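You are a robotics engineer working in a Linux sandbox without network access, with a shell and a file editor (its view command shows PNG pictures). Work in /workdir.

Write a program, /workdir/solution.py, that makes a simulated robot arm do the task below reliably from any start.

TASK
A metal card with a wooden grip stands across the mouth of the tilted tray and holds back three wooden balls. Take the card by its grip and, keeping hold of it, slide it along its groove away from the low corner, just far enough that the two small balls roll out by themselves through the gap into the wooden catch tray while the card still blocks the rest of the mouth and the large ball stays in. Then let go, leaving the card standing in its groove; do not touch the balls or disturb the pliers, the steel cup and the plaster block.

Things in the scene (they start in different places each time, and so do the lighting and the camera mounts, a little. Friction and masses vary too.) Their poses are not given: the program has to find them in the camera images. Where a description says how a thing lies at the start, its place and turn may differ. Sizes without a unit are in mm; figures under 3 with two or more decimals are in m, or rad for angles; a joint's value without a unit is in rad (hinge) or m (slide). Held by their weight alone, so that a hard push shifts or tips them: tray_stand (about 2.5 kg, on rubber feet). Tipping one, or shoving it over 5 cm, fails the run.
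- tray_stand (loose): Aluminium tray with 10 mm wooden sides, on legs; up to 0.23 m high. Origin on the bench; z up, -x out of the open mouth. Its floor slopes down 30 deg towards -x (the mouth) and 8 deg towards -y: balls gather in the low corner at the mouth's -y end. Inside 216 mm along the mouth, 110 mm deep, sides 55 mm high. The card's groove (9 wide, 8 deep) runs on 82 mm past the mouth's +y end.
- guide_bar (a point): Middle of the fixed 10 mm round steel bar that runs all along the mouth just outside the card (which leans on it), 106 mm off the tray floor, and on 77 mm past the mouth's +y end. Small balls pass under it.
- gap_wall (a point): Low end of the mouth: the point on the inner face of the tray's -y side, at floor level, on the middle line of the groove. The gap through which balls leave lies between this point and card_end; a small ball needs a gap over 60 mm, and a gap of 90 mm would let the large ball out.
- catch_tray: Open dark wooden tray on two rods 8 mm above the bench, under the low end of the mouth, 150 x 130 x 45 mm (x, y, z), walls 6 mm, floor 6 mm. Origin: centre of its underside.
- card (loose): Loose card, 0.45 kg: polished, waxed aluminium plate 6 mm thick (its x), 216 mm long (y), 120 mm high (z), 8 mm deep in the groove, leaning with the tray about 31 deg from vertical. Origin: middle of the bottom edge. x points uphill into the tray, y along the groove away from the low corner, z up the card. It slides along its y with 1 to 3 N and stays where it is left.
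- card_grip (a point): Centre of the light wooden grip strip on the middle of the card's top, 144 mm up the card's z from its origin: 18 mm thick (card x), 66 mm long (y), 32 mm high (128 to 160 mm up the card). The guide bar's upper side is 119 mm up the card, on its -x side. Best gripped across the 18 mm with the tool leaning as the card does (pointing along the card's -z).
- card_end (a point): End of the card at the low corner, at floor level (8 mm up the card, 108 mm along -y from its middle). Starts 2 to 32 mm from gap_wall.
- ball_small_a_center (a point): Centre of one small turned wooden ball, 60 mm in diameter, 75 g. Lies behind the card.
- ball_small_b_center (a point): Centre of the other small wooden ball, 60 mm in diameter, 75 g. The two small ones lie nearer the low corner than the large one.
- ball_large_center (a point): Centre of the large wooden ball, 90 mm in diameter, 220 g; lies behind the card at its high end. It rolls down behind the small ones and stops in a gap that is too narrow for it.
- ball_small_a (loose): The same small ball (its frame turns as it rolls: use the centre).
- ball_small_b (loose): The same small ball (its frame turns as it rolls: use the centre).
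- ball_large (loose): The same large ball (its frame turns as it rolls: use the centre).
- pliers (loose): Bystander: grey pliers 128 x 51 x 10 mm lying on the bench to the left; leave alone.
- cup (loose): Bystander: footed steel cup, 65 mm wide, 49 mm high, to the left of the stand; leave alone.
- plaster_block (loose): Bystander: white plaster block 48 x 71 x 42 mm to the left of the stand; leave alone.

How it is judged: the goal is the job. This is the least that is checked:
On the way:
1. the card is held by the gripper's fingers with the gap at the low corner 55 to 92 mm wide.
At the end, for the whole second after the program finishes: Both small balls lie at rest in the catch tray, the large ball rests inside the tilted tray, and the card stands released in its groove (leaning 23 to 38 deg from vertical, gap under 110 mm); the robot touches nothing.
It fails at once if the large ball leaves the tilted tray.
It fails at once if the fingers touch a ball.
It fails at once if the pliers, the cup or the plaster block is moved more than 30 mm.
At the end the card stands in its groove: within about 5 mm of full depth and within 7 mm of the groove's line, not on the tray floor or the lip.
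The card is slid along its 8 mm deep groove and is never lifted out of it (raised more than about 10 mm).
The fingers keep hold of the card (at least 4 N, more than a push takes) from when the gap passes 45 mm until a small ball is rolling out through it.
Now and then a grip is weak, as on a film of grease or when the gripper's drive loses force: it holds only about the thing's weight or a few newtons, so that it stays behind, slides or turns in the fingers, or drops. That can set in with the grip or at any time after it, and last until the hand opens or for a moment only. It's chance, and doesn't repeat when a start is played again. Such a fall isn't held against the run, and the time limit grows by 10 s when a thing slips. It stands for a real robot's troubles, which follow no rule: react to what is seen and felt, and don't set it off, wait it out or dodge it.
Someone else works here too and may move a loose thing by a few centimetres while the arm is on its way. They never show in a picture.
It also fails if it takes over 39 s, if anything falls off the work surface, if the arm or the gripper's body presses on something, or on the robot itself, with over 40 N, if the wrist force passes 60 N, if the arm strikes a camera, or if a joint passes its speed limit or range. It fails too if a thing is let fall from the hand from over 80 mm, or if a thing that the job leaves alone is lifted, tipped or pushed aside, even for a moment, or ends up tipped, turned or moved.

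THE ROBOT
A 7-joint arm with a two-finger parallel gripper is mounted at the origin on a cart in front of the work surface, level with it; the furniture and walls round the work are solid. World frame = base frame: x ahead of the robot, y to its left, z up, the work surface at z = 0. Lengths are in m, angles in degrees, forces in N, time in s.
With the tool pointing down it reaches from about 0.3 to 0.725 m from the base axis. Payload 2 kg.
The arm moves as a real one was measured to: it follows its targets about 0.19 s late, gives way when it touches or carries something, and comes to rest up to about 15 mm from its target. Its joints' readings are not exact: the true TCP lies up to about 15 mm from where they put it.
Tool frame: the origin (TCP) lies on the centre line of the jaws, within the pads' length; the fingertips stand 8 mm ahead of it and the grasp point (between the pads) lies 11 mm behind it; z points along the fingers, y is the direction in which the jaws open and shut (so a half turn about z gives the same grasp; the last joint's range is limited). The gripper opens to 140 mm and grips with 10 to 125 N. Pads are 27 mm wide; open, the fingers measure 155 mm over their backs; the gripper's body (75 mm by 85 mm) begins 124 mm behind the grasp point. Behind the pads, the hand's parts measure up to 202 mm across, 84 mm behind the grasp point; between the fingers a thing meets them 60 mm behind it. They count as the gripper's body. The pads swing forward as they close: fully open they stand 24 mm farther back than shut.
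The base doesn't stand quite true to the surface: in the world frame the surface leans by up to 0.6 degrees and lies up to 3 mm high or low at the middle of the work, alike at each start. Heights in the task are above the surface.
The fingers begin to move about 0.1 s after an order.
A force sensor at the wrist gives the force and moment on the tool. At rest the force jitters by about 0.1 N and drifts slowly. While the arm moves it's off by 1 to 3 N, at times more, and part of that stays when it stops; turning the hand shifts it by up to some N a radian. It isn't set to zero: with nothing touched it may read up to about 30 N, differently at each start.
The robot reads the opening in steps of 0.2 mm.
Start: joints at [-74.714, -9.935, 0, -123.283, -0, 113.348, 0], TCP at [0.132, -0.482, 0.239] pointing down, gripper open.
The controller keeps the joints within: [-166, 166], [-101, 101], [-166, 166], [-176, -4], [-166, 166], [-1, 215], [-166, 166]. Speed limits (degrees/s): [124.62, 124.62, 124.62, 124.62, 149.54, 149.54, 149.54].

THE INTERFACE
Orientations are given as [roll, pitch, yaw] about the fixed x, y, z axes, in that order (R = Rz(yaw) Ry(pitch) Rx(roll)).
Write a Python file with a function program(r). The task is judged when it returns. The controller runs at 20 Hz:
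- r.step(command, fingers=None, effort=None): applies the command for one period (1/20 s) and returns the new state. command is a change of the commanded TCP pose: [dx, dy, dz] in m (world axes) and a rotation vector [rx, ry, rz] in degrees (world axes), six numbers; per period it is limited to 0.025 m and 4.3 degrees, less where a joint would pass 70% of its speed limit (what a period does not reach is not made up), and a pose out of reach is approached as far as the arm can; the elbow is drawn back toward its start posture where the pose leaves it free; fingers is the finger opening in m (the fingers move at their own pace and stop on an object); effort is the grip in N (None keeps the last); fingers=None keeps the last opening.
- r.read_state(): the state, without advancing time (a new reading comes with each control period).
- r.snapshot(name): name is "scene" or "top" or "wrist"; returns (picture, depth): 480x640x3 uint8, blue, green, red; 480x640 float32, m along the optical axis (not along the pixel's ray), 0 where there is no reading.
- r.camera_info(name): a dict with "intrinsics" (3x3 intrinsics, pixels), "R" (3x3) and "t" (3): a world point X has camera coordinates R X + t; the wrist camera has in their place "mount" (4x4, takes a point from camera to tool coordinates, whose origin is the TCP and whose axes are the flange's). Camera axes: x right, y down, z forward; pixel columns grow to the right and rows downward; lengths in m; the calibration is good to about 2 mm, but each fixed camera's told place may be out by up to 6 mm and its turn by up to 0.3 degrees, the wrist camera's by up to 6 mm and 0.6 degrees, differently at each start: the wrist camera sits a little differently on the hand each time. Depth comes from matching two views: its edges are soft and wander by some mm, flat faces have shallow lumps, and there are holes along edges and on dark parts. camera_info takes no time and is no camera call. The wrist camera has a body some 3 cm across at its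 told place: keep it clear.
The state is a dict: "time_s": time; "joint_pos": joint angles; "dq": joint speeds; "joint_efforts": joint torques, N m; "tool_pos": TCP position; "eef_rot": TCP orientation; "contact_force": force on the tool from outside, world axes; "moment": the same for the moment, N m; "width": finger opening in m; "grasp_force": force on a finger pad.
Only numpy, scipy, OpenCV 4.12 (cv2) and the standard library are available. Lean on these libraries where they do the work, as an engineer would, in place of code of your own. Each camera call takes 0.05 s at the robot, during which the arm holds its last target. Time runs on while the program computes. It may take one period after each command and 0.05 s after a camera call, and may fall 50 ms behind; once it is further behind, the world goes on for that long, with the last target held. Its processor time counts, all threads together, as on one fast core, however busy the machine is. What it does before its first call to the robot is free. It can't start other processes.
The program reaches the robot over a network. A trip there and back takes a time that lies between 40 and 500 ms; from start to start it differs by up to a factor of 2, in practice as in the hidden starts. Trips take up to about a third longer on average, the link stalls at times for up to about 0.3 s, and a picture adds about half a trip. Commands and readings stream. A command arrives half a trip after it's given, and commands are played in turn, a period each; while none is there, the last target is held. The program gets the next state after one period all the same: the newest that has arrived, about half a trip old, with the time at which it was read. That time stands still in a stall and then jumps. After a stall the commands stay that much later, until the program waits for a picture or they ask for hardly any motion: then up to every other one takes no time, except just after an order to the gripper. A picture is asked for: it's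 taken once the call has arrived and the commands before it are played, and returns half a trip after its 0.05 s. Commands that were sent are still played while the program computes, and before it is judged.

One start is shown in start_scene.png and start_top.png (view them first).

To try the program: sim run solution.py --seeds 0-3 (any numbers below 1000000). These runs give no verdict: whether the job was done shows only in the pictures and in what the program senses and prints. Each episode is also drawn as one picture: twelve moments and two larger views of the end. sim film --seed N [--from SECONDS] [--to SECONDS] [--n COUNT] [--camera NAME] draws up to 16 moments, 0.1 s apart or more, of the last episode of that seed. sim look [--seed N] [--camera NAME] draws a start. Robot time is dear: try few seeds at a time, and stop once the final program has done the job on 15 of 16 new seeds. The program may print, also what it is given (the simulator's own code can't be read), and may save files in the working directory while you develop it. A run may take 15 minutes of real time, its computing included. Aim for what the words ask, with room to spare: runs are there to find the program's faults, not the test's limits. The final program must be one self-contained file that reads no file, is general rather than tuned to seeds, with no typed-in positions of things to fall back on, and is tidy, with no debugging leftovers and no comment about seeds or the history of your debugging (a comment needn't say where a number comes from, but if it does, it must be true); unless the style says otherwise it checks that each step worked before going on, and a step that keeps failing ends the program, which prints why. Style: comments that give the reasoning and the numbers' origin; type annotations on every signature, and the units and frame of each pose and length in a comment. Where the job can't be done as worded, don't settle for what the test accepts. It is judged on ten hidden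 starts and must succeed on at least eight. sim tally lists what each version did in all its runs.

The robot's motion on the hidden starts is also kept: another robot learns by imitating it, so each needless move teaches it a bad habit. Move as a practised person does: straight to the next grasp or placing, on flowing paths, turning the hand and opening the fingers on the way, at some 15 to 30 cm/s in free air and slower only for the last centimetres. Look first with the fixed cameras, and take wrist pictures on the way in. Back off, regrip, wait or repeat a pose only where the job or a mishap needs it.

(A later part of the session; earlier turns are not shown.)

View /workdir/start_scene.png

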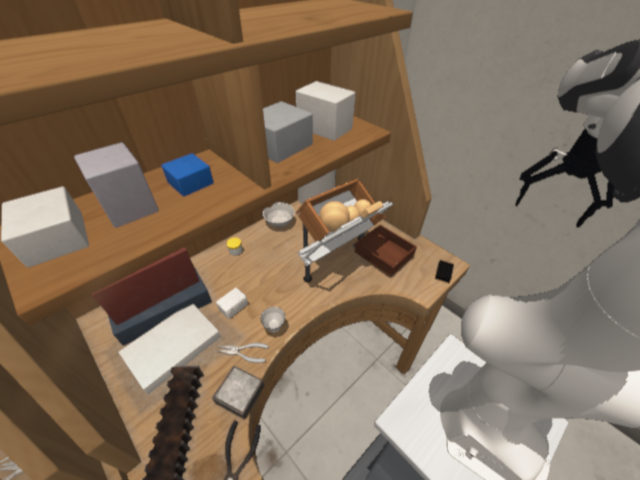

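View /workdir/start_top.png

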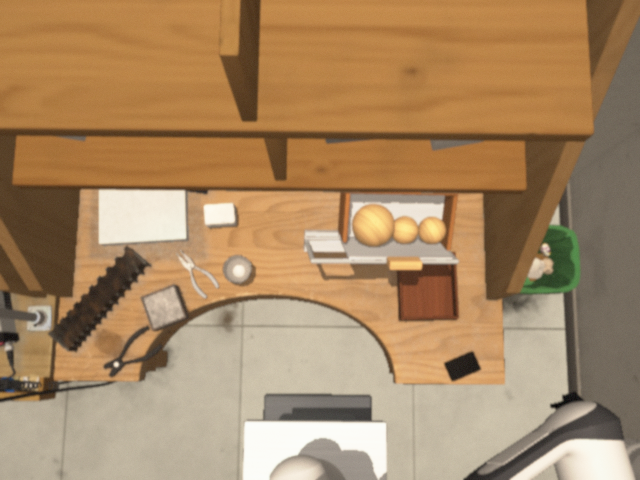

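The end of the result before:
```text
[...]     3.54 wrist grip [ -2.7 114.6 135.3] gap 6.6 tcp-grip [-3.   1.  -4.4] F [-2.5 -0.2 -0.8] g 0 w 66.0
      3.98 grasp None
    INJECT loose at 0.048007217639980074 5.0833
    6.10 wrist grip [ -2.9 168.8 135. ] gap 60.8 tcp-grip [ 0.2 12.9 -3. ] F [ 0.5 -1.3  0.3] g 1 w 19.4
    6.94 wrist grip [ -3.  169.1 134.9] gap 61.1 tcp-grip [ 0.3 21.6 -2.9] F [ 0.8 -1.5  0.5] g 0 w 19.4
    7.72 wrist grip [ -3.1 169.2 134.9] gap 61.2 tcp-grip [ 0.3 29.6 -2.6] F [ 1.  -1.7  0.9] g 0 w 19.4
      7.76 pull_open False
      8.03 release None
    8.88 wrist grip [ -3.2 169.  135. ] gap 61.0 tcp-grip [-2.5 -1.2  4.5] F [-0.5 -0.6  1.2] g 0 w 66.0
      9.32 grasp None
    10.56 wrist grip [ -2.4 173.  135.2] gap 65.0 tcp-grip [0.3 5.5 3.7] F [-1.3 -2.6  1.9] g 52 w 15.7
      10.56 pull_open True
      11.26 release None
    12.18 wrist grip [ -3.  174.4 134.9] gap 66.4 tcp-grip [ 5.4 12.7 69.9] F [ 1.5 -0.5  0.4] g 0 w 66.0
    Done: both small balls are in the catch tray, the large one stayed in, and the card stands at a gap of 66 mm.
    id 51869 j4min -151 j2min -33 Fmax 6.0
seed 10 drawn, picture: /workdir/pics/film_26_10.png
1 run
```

```bash
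cd /workdir; md5sum solution.py; sim run solution.py --seeds 100-107
```

```text
5056f791581ee7ef6c2301260591c2bb  solution.py
seed 100: ran (8.77 s, 0.31 s of it while the program computed)
  peaks (forces smoothed over 0.04 s; joint_speed as a share of its limit): {'wrist_N': 6.27, 'joint_speed': 0.2}
  printed:
    Done: both small balls are in the catch tray, the large one stayed in, and the card stands at a gap of 68 mm.
seed 101: ran (8.98 s, 0.22 s of it while the program computed)
  peaks (forces smoothed over 0.04 s; joint_speed as a share of its limit): {'wrist_N': 6.06, 'joint_speed': 0.22}
  printed:
    Done: both small balls are in the catch tray, the large one stayed in, and the card stands at a gap of 71 mm.
seed 102: ran (10.88 s, 0.44 s of it while the program computed)
  peaks (forces smoothed over 0.04 s; joint_speed as a share of its limit): {'wrist_N': 6.7, 'joint_speed': 0.29}
  printed:
    Done: both small balls are in the catch tray, the large one stayed in, and the card stands at a gap of 68 mm.
seed 103: ran (9.22 s, 0.16 s of it while the program computed)
  peaks (forces smoothed over 0.04 s; joint_speed as a share of its limit): {'wrist_N': 5.04, 'joint_speed': 0.21}
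  printed:
    Done: both small balls are in the catch tray, the large one stayed in, and the card stands at a gap of 69 mm.
seed 104: ran (10.02 s, 0.26 s of it while the program computed)
  peaks (forces smoothed over 0.04 s; joint_speed as a share of its limit): {'wrist_N': 7.04, 'joint_speed': 0.25}
  printed:
    Done: both small balls are in the catch tray, the large one stayed in, and the card stands at a gap of 66 mm.
seed 105: ran (10.02 s)
  peaks (forces smoothed over 0.04 s; joint_speed as a share of its limit): {'wrist_N': 6.78, 'joint_speed': 0.24}
  printed:
    Done: both small balls are in the catch tray, the large one stayed in, and the card stands at a gap of 69 mm.
seed 106: ran (10.25 s, 0.15 s of it while the program computed)
  peaks (forces smoothed over 0.04 s; joint_speed as a share of its limit): {'wrist_N': 4.86, 'joint_speed': 0.21}
  printed:
    Done: both small balls are in the catch tray, the large one stayed in, and the card stands at a gap of 67 mm.
seed 107: ran (9.72 s, 0.17 s of it while the program computed)
  peaks (forces smoothed over 0.04 s; joint_speed as a share of its limit): {'wrist_N': 5.69, 'joint_speed': 0.28}
  printed:
    Done: both small balls are in the catch tray, the large one stayed in, and the card stands at a gap of 65 mm.
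seed 100 drawn, picture: /workdir/pics/film_34_100.png
seed 101 drawn, picture: /workdir/pics/film_34_101.png
seed 102 drawn, picture: /workdir/pics/film_34_102.png
seed 103 drawn, picture: /workdir/pics/film_34_103.png
seed 104 drawn, picture: /workdir/pics/film_34_104.png
seed 105 drawn, picture: /workdir/pics/film_34_105.png
seed 106 drawn, picture: /workdir/pics/film_34_106.png
seed 107 drawn, picture: /workdir/pics/film_34_107.png
8 run
```

```bash
cd /workdir; sim run solution.py --seeds 108-115 | grep -v printed; python3 - <<'E'
import cv2,glob,numpy as np
T=[]
for s in range(100,116):
    im=cv2.imread(glob.glob(f'pics/film_*_{s}.png')[0])
    t=np.hstack([np.vstack([im[:225,:300],im[450:675,900:]]),im[675:,100:550],im[675:,680:1150]]).copy()
    cv2.putText(t,str(s),(310,40),0,1.1,(0,255,255),2);T.append(t)
for k in (0,1): cv2.imwrite(f'pics/end{k}.png',np.vstack([np.hstack(T[8*k+2*i:8*k+2*i+2]) for i in range(4)]))
E
```

View /workdir/pics/end0.png

View /workdir/pics/end1.png

```text
seed 108: ran (9.4 s, 0.2 s of it while the program computed)
  peaks (forces smoothed over 0.04 s; joint_speed as a share of its limit): {'wrist_N': 5.06, 'joint_speed': 0.23}
    Done: both small balls are in the catch tray, the large one stayed in, and the card stands at a gap of 66 mm.
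seed 109: ran (9.82 s, 0.22 s of it while the program computed)
  peaks (forces smoothed over 0.04 s; joint_speed as a share of its limit): {'wrist_N': 7.39, 'joint_speed': 0.22}
    Done: both small balls are in the catch tray, the large one stayed in, and the card stands at a gap of 69 mm.
seed 110: ran (11.71 s, 0.17 s of it while the program computed)
  peaks (forces smoothed over 0.04 s; joint_speed as a share of its limit): {'wrist_N': 5.27, 'joint_speed': 0.24}
    Done: both small balls are in the catch tray, the large one stayed in, and the card stands at a gap of 70 mm.
seed 111: ran (9.47 s, 0.22 s of it while the program computed)
  peaks (forces smoothed over 0.04 s; joint_speed as a share of its limit): {'wrist_N': 5.48, 'joint_speed': 0.19}
    Done: both small balls are in the catch tray, the large one stayed in, and the card stands at a gap of 69 mm.
seed 112: ran (9.73 s, 0.33 s of it while the program computed)
  peaks (forces smoothed over 0.04 s; joint_speed as a share of its limit): {'wrist_N': 6.34, 'joint_speed': 0.28}
    Done: both small balls are in the catch tray, the large one stayed in, and the card stands at a gap of 65 mm.
seed 113: ran (9.84 s, 0.34 s of it while the program computed)
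  peaks (forces smoothed over 0.04 s; joint_speed as a share of its limit): {'wrist_N': 5.4, 'joint_speed': 0.23}
    Done: both small balls are in the catch tray, the large one stayed in, and the card stands at a gap of 69 mm.
seed 114: ran (9.22 s, 0.21 s of it while the program computed)
  peaks (forces smoothed over 0.04 s; joint_speed as a share of its limit): {'wrist_N': 4.05, 'joint_speed': 0.19}
    Done: both small balls are in the catch tray, the large one stayed in, and the card stands at a gap of 69 mm.
seed 115: ran (9.25 s, 0.3 s of it while the program computed)
  peaks (forces smoothed over 0.04 s; joint_speed as a share of its limit): {'wrist_N': 5.47, 'joint_speed': 0.2}
    Done: both small balls are in the catch tray, the large one stayed in, and the card stands at a gap of 67 mm.
seed 108 drawn, picture: /workdir/pics/film_42_108.png
seed 109 drawn, picture: /workdir/pics/film_42_109.png
seed 110 drawn, picture: /workdir/pics/film_42_110.png
seed 111 drawn, picture: /workdir/pics/film_42_111.png
seed 112 drawn, picture: /workdir/pics/film_42_112.png
seed 113 drawn, picture: /workdir/pics/film_42_113.png
seed 114 drawn, picture: /workdir/pics/film_42_114.png
seed 115 drawn, picture: /workdir/pics/film_42_115.png
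8 run
```

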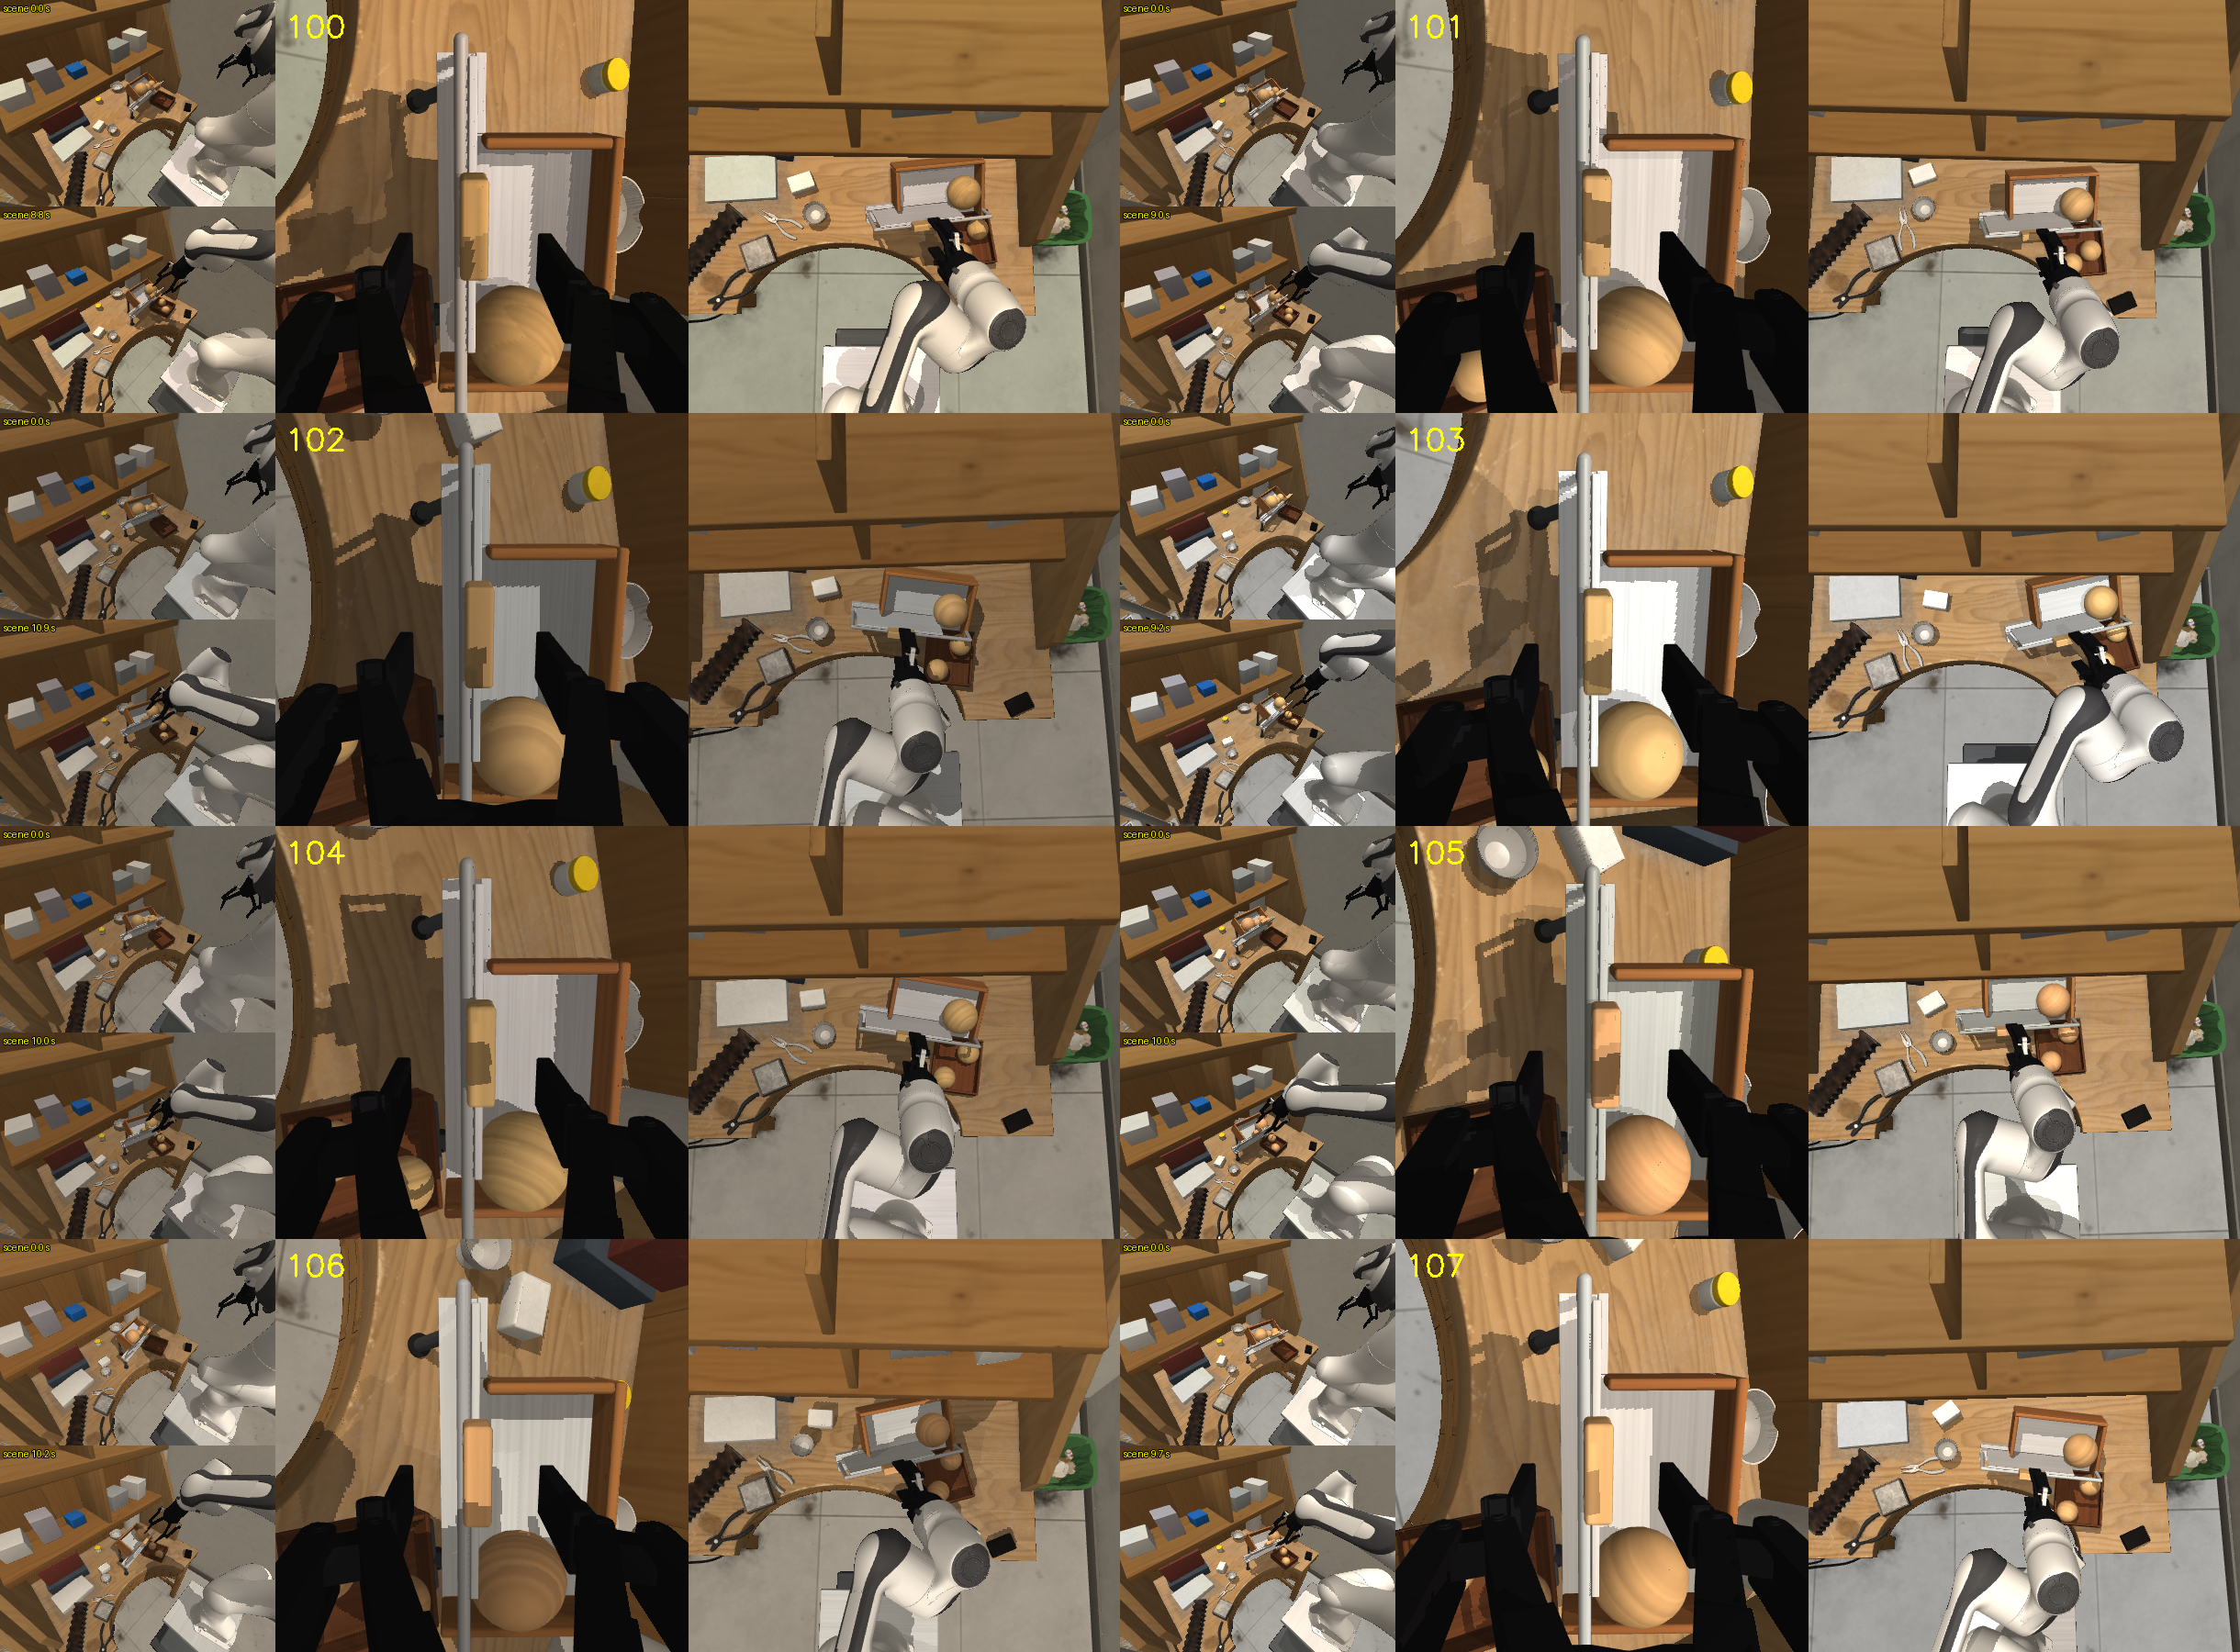

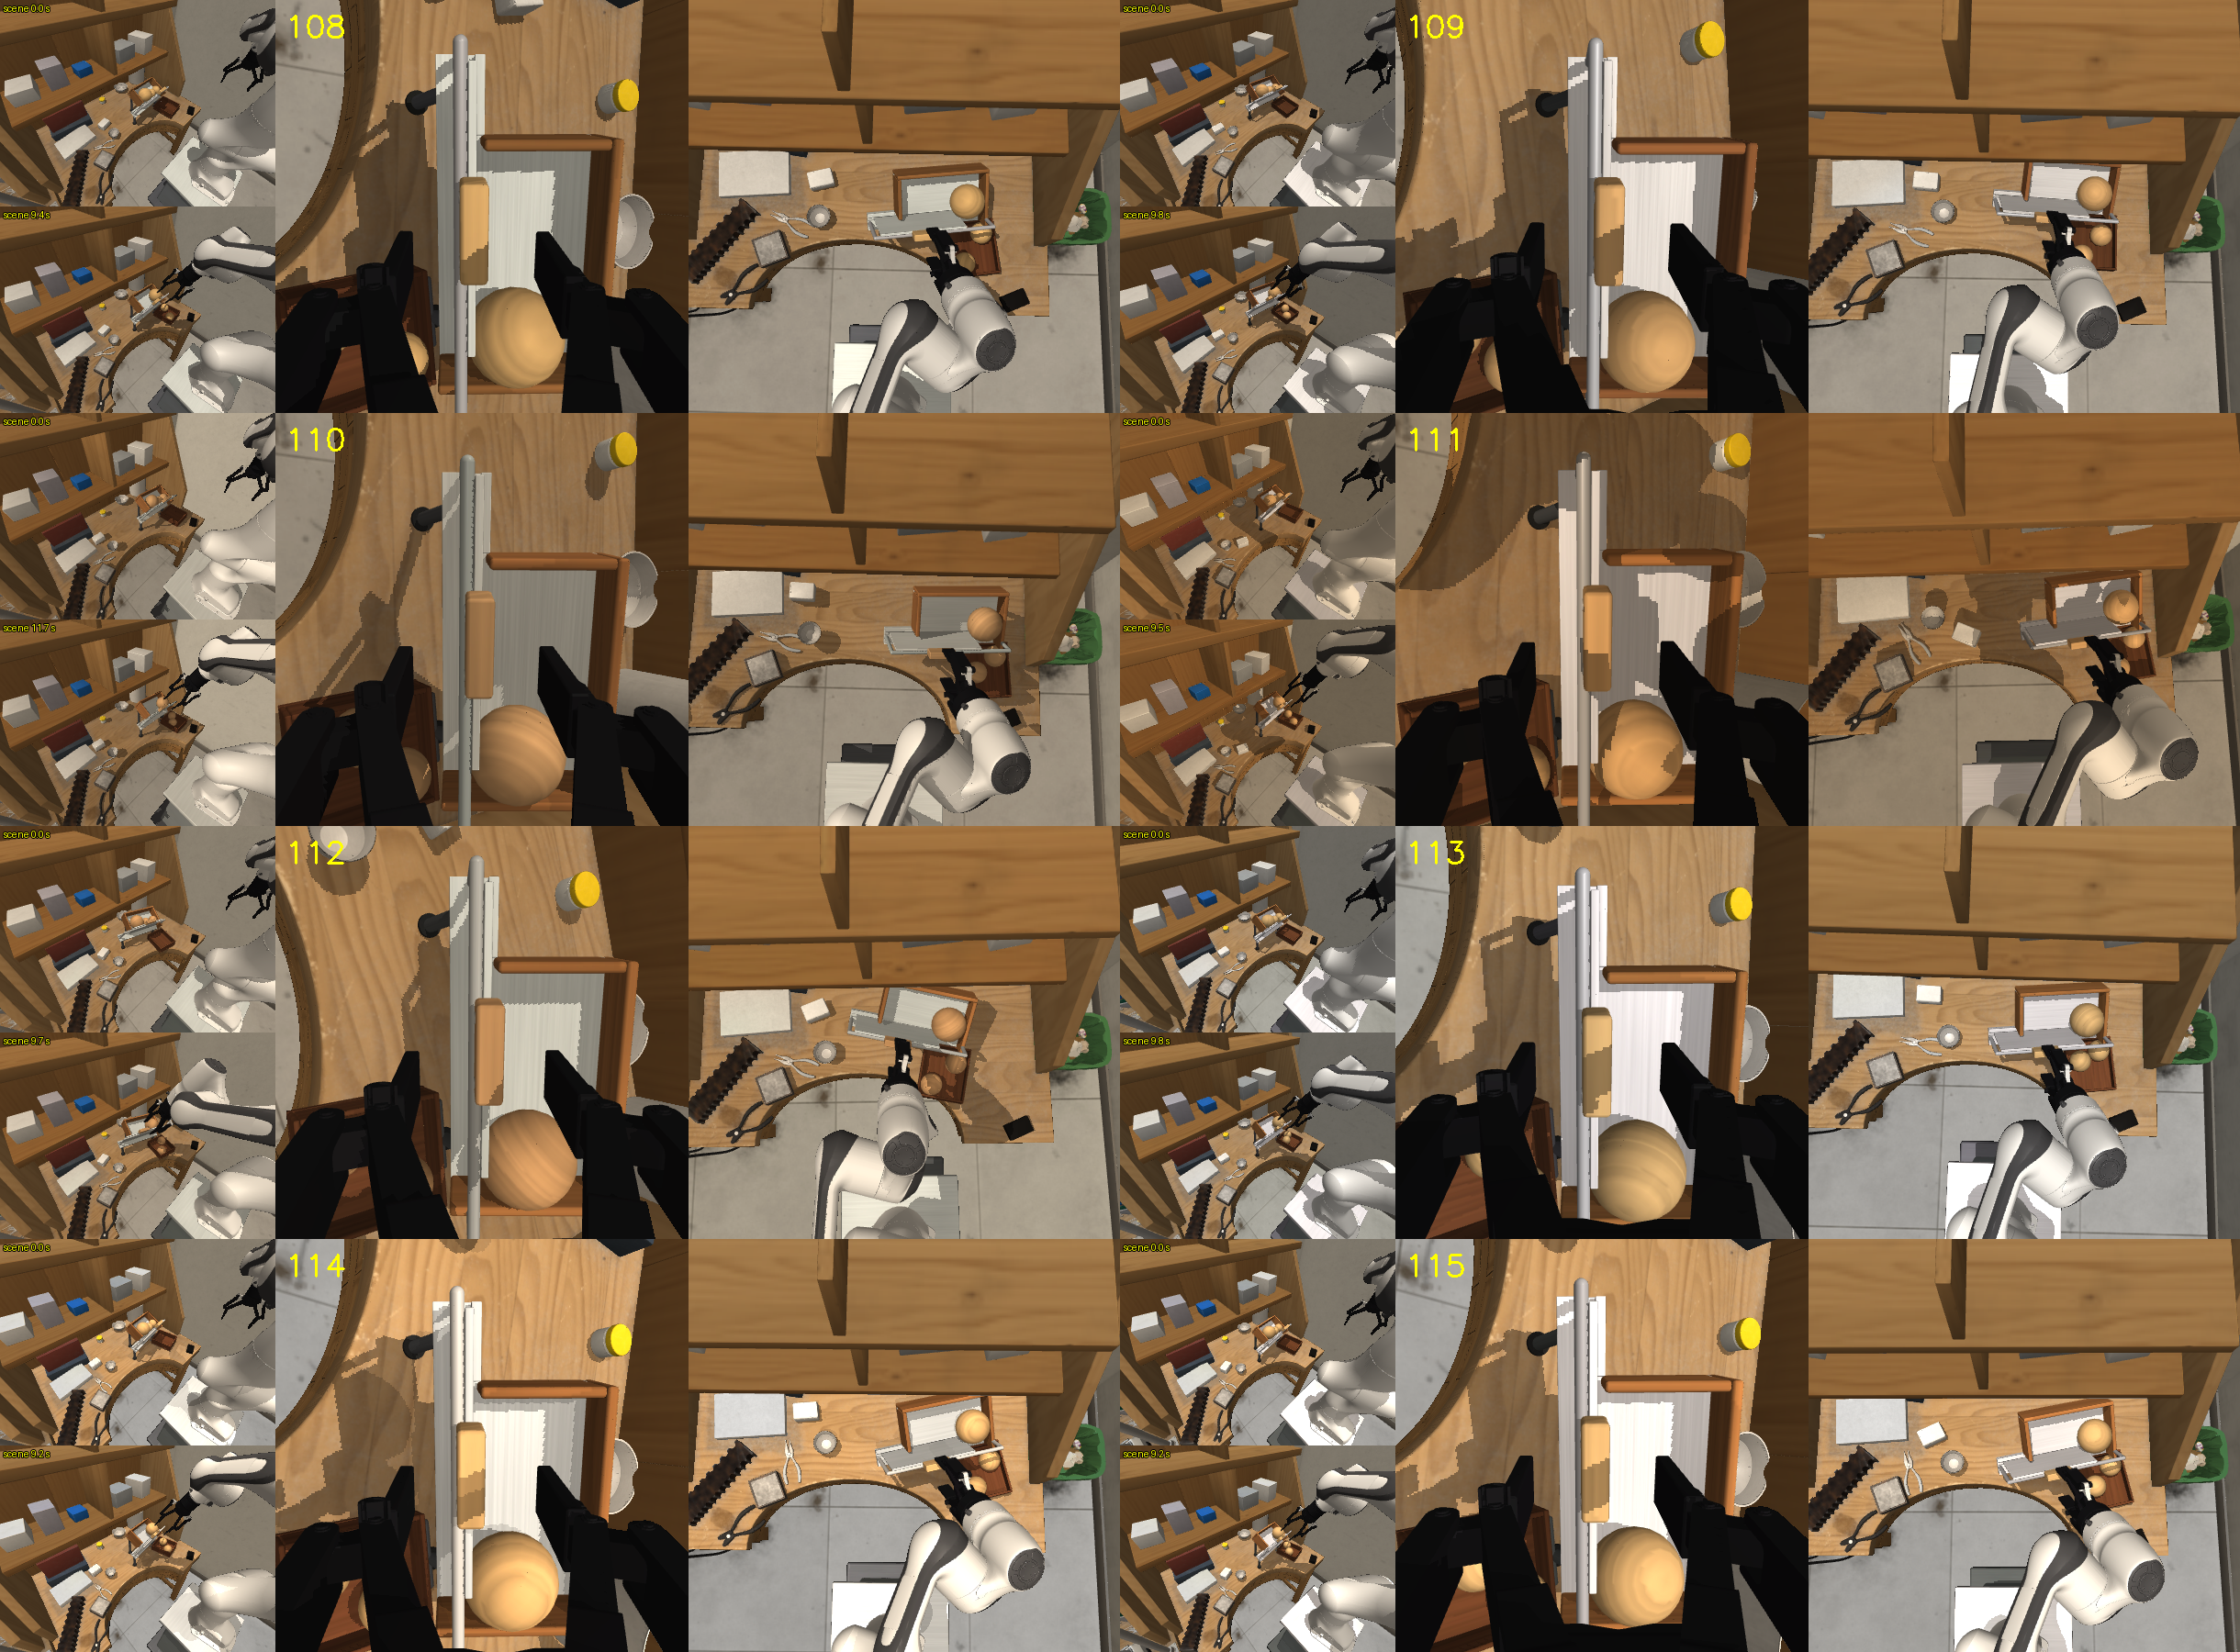

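```bash
cd /workdir; sim film --seed 110 --from 2.6 --to 8.6 --n 16 --camera wrist; cp "$(ls -t pics/*.png | head -1)" pics/a.png; sim tally | tail -25; md5sum solution.py; grep -n -i "seed\|pickle\|debug\| open(" solution.py
```

View /workdir/pics/a.png

```text
picture: /workdir/pics/part_0_110.png
version 1, cap.py: 4 runs, on seeds 0-3; peak wrist force 0 N, highest fall 0 mm, largest shift of a thing to be left alone 0 mm
version 2, cap2.py: 2 runs, on seeds 0-1; peak wrist force 1 N, highest fall 0 mm, largest shift of a thing to be left alone 0 mm
version 3, dev.py: 2 runs, on seeds 0-1; peak wrist force 7 N, highest fall 75 mm, largest shift of a thing to be left alone 0 mm
version 4, dev.py: 6 runs, on seeds 1-6; peak wrist force 9 N, highest fall 83 mm, largest shift of a thing to be left alone 0 mm
version 5, dev.py: 8 runs, on seeds 5-12; peak wrist force 8 N, highest fall 80 mm, largest shift of a thing to be left alone 0 mm
version 6, dev.py: 1 runs, on seeds 12; peak wrist force 7 N, highest fall 85 mm, largest shift of a thing to be left alone 0 mm
version 7, dev.py: 1 runs, on seeds 10; peak wrist force 8 N, highest fall 70 mm, largest shift of a thing to be left alone 0 mm
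version 8, dev.py: 1 runs, on seeds 10; peak wrist force 9 N, highest fall 58 mm, largest shift of a thing to be left alone 0 mm
version 9, dev.py: 1 runs, on seeds 10; peak wrist force 6 N, highest fall 68 mm, largest shift of a thing to be left alone 0 mm
version 10, solution.py as it stands: 16 runs, on seeds 100-115; peak wrist force 7 N, highest fall 91 mm, largest shift of a thing to be left alone 0 mm
5056f791581ee7ef6c2301260591c2bb  solution.py
```

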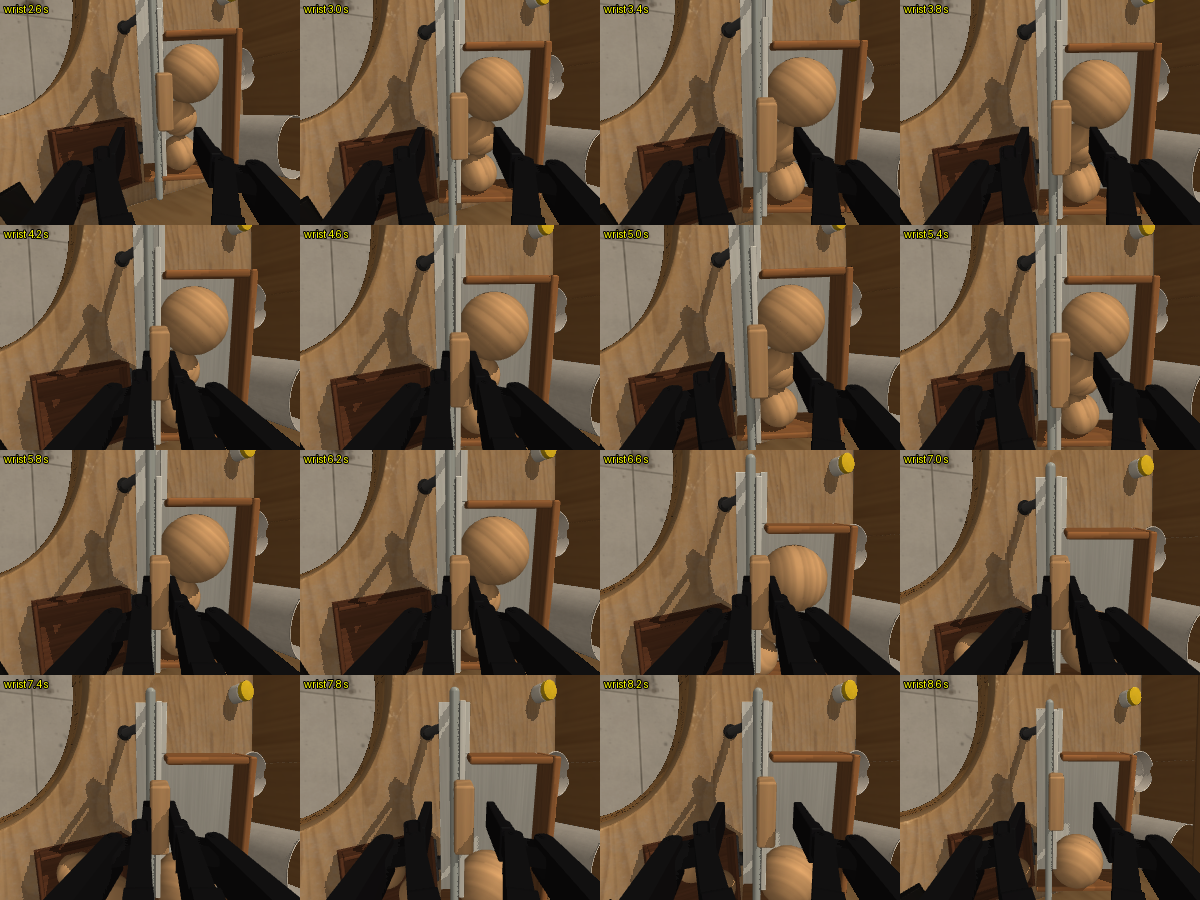

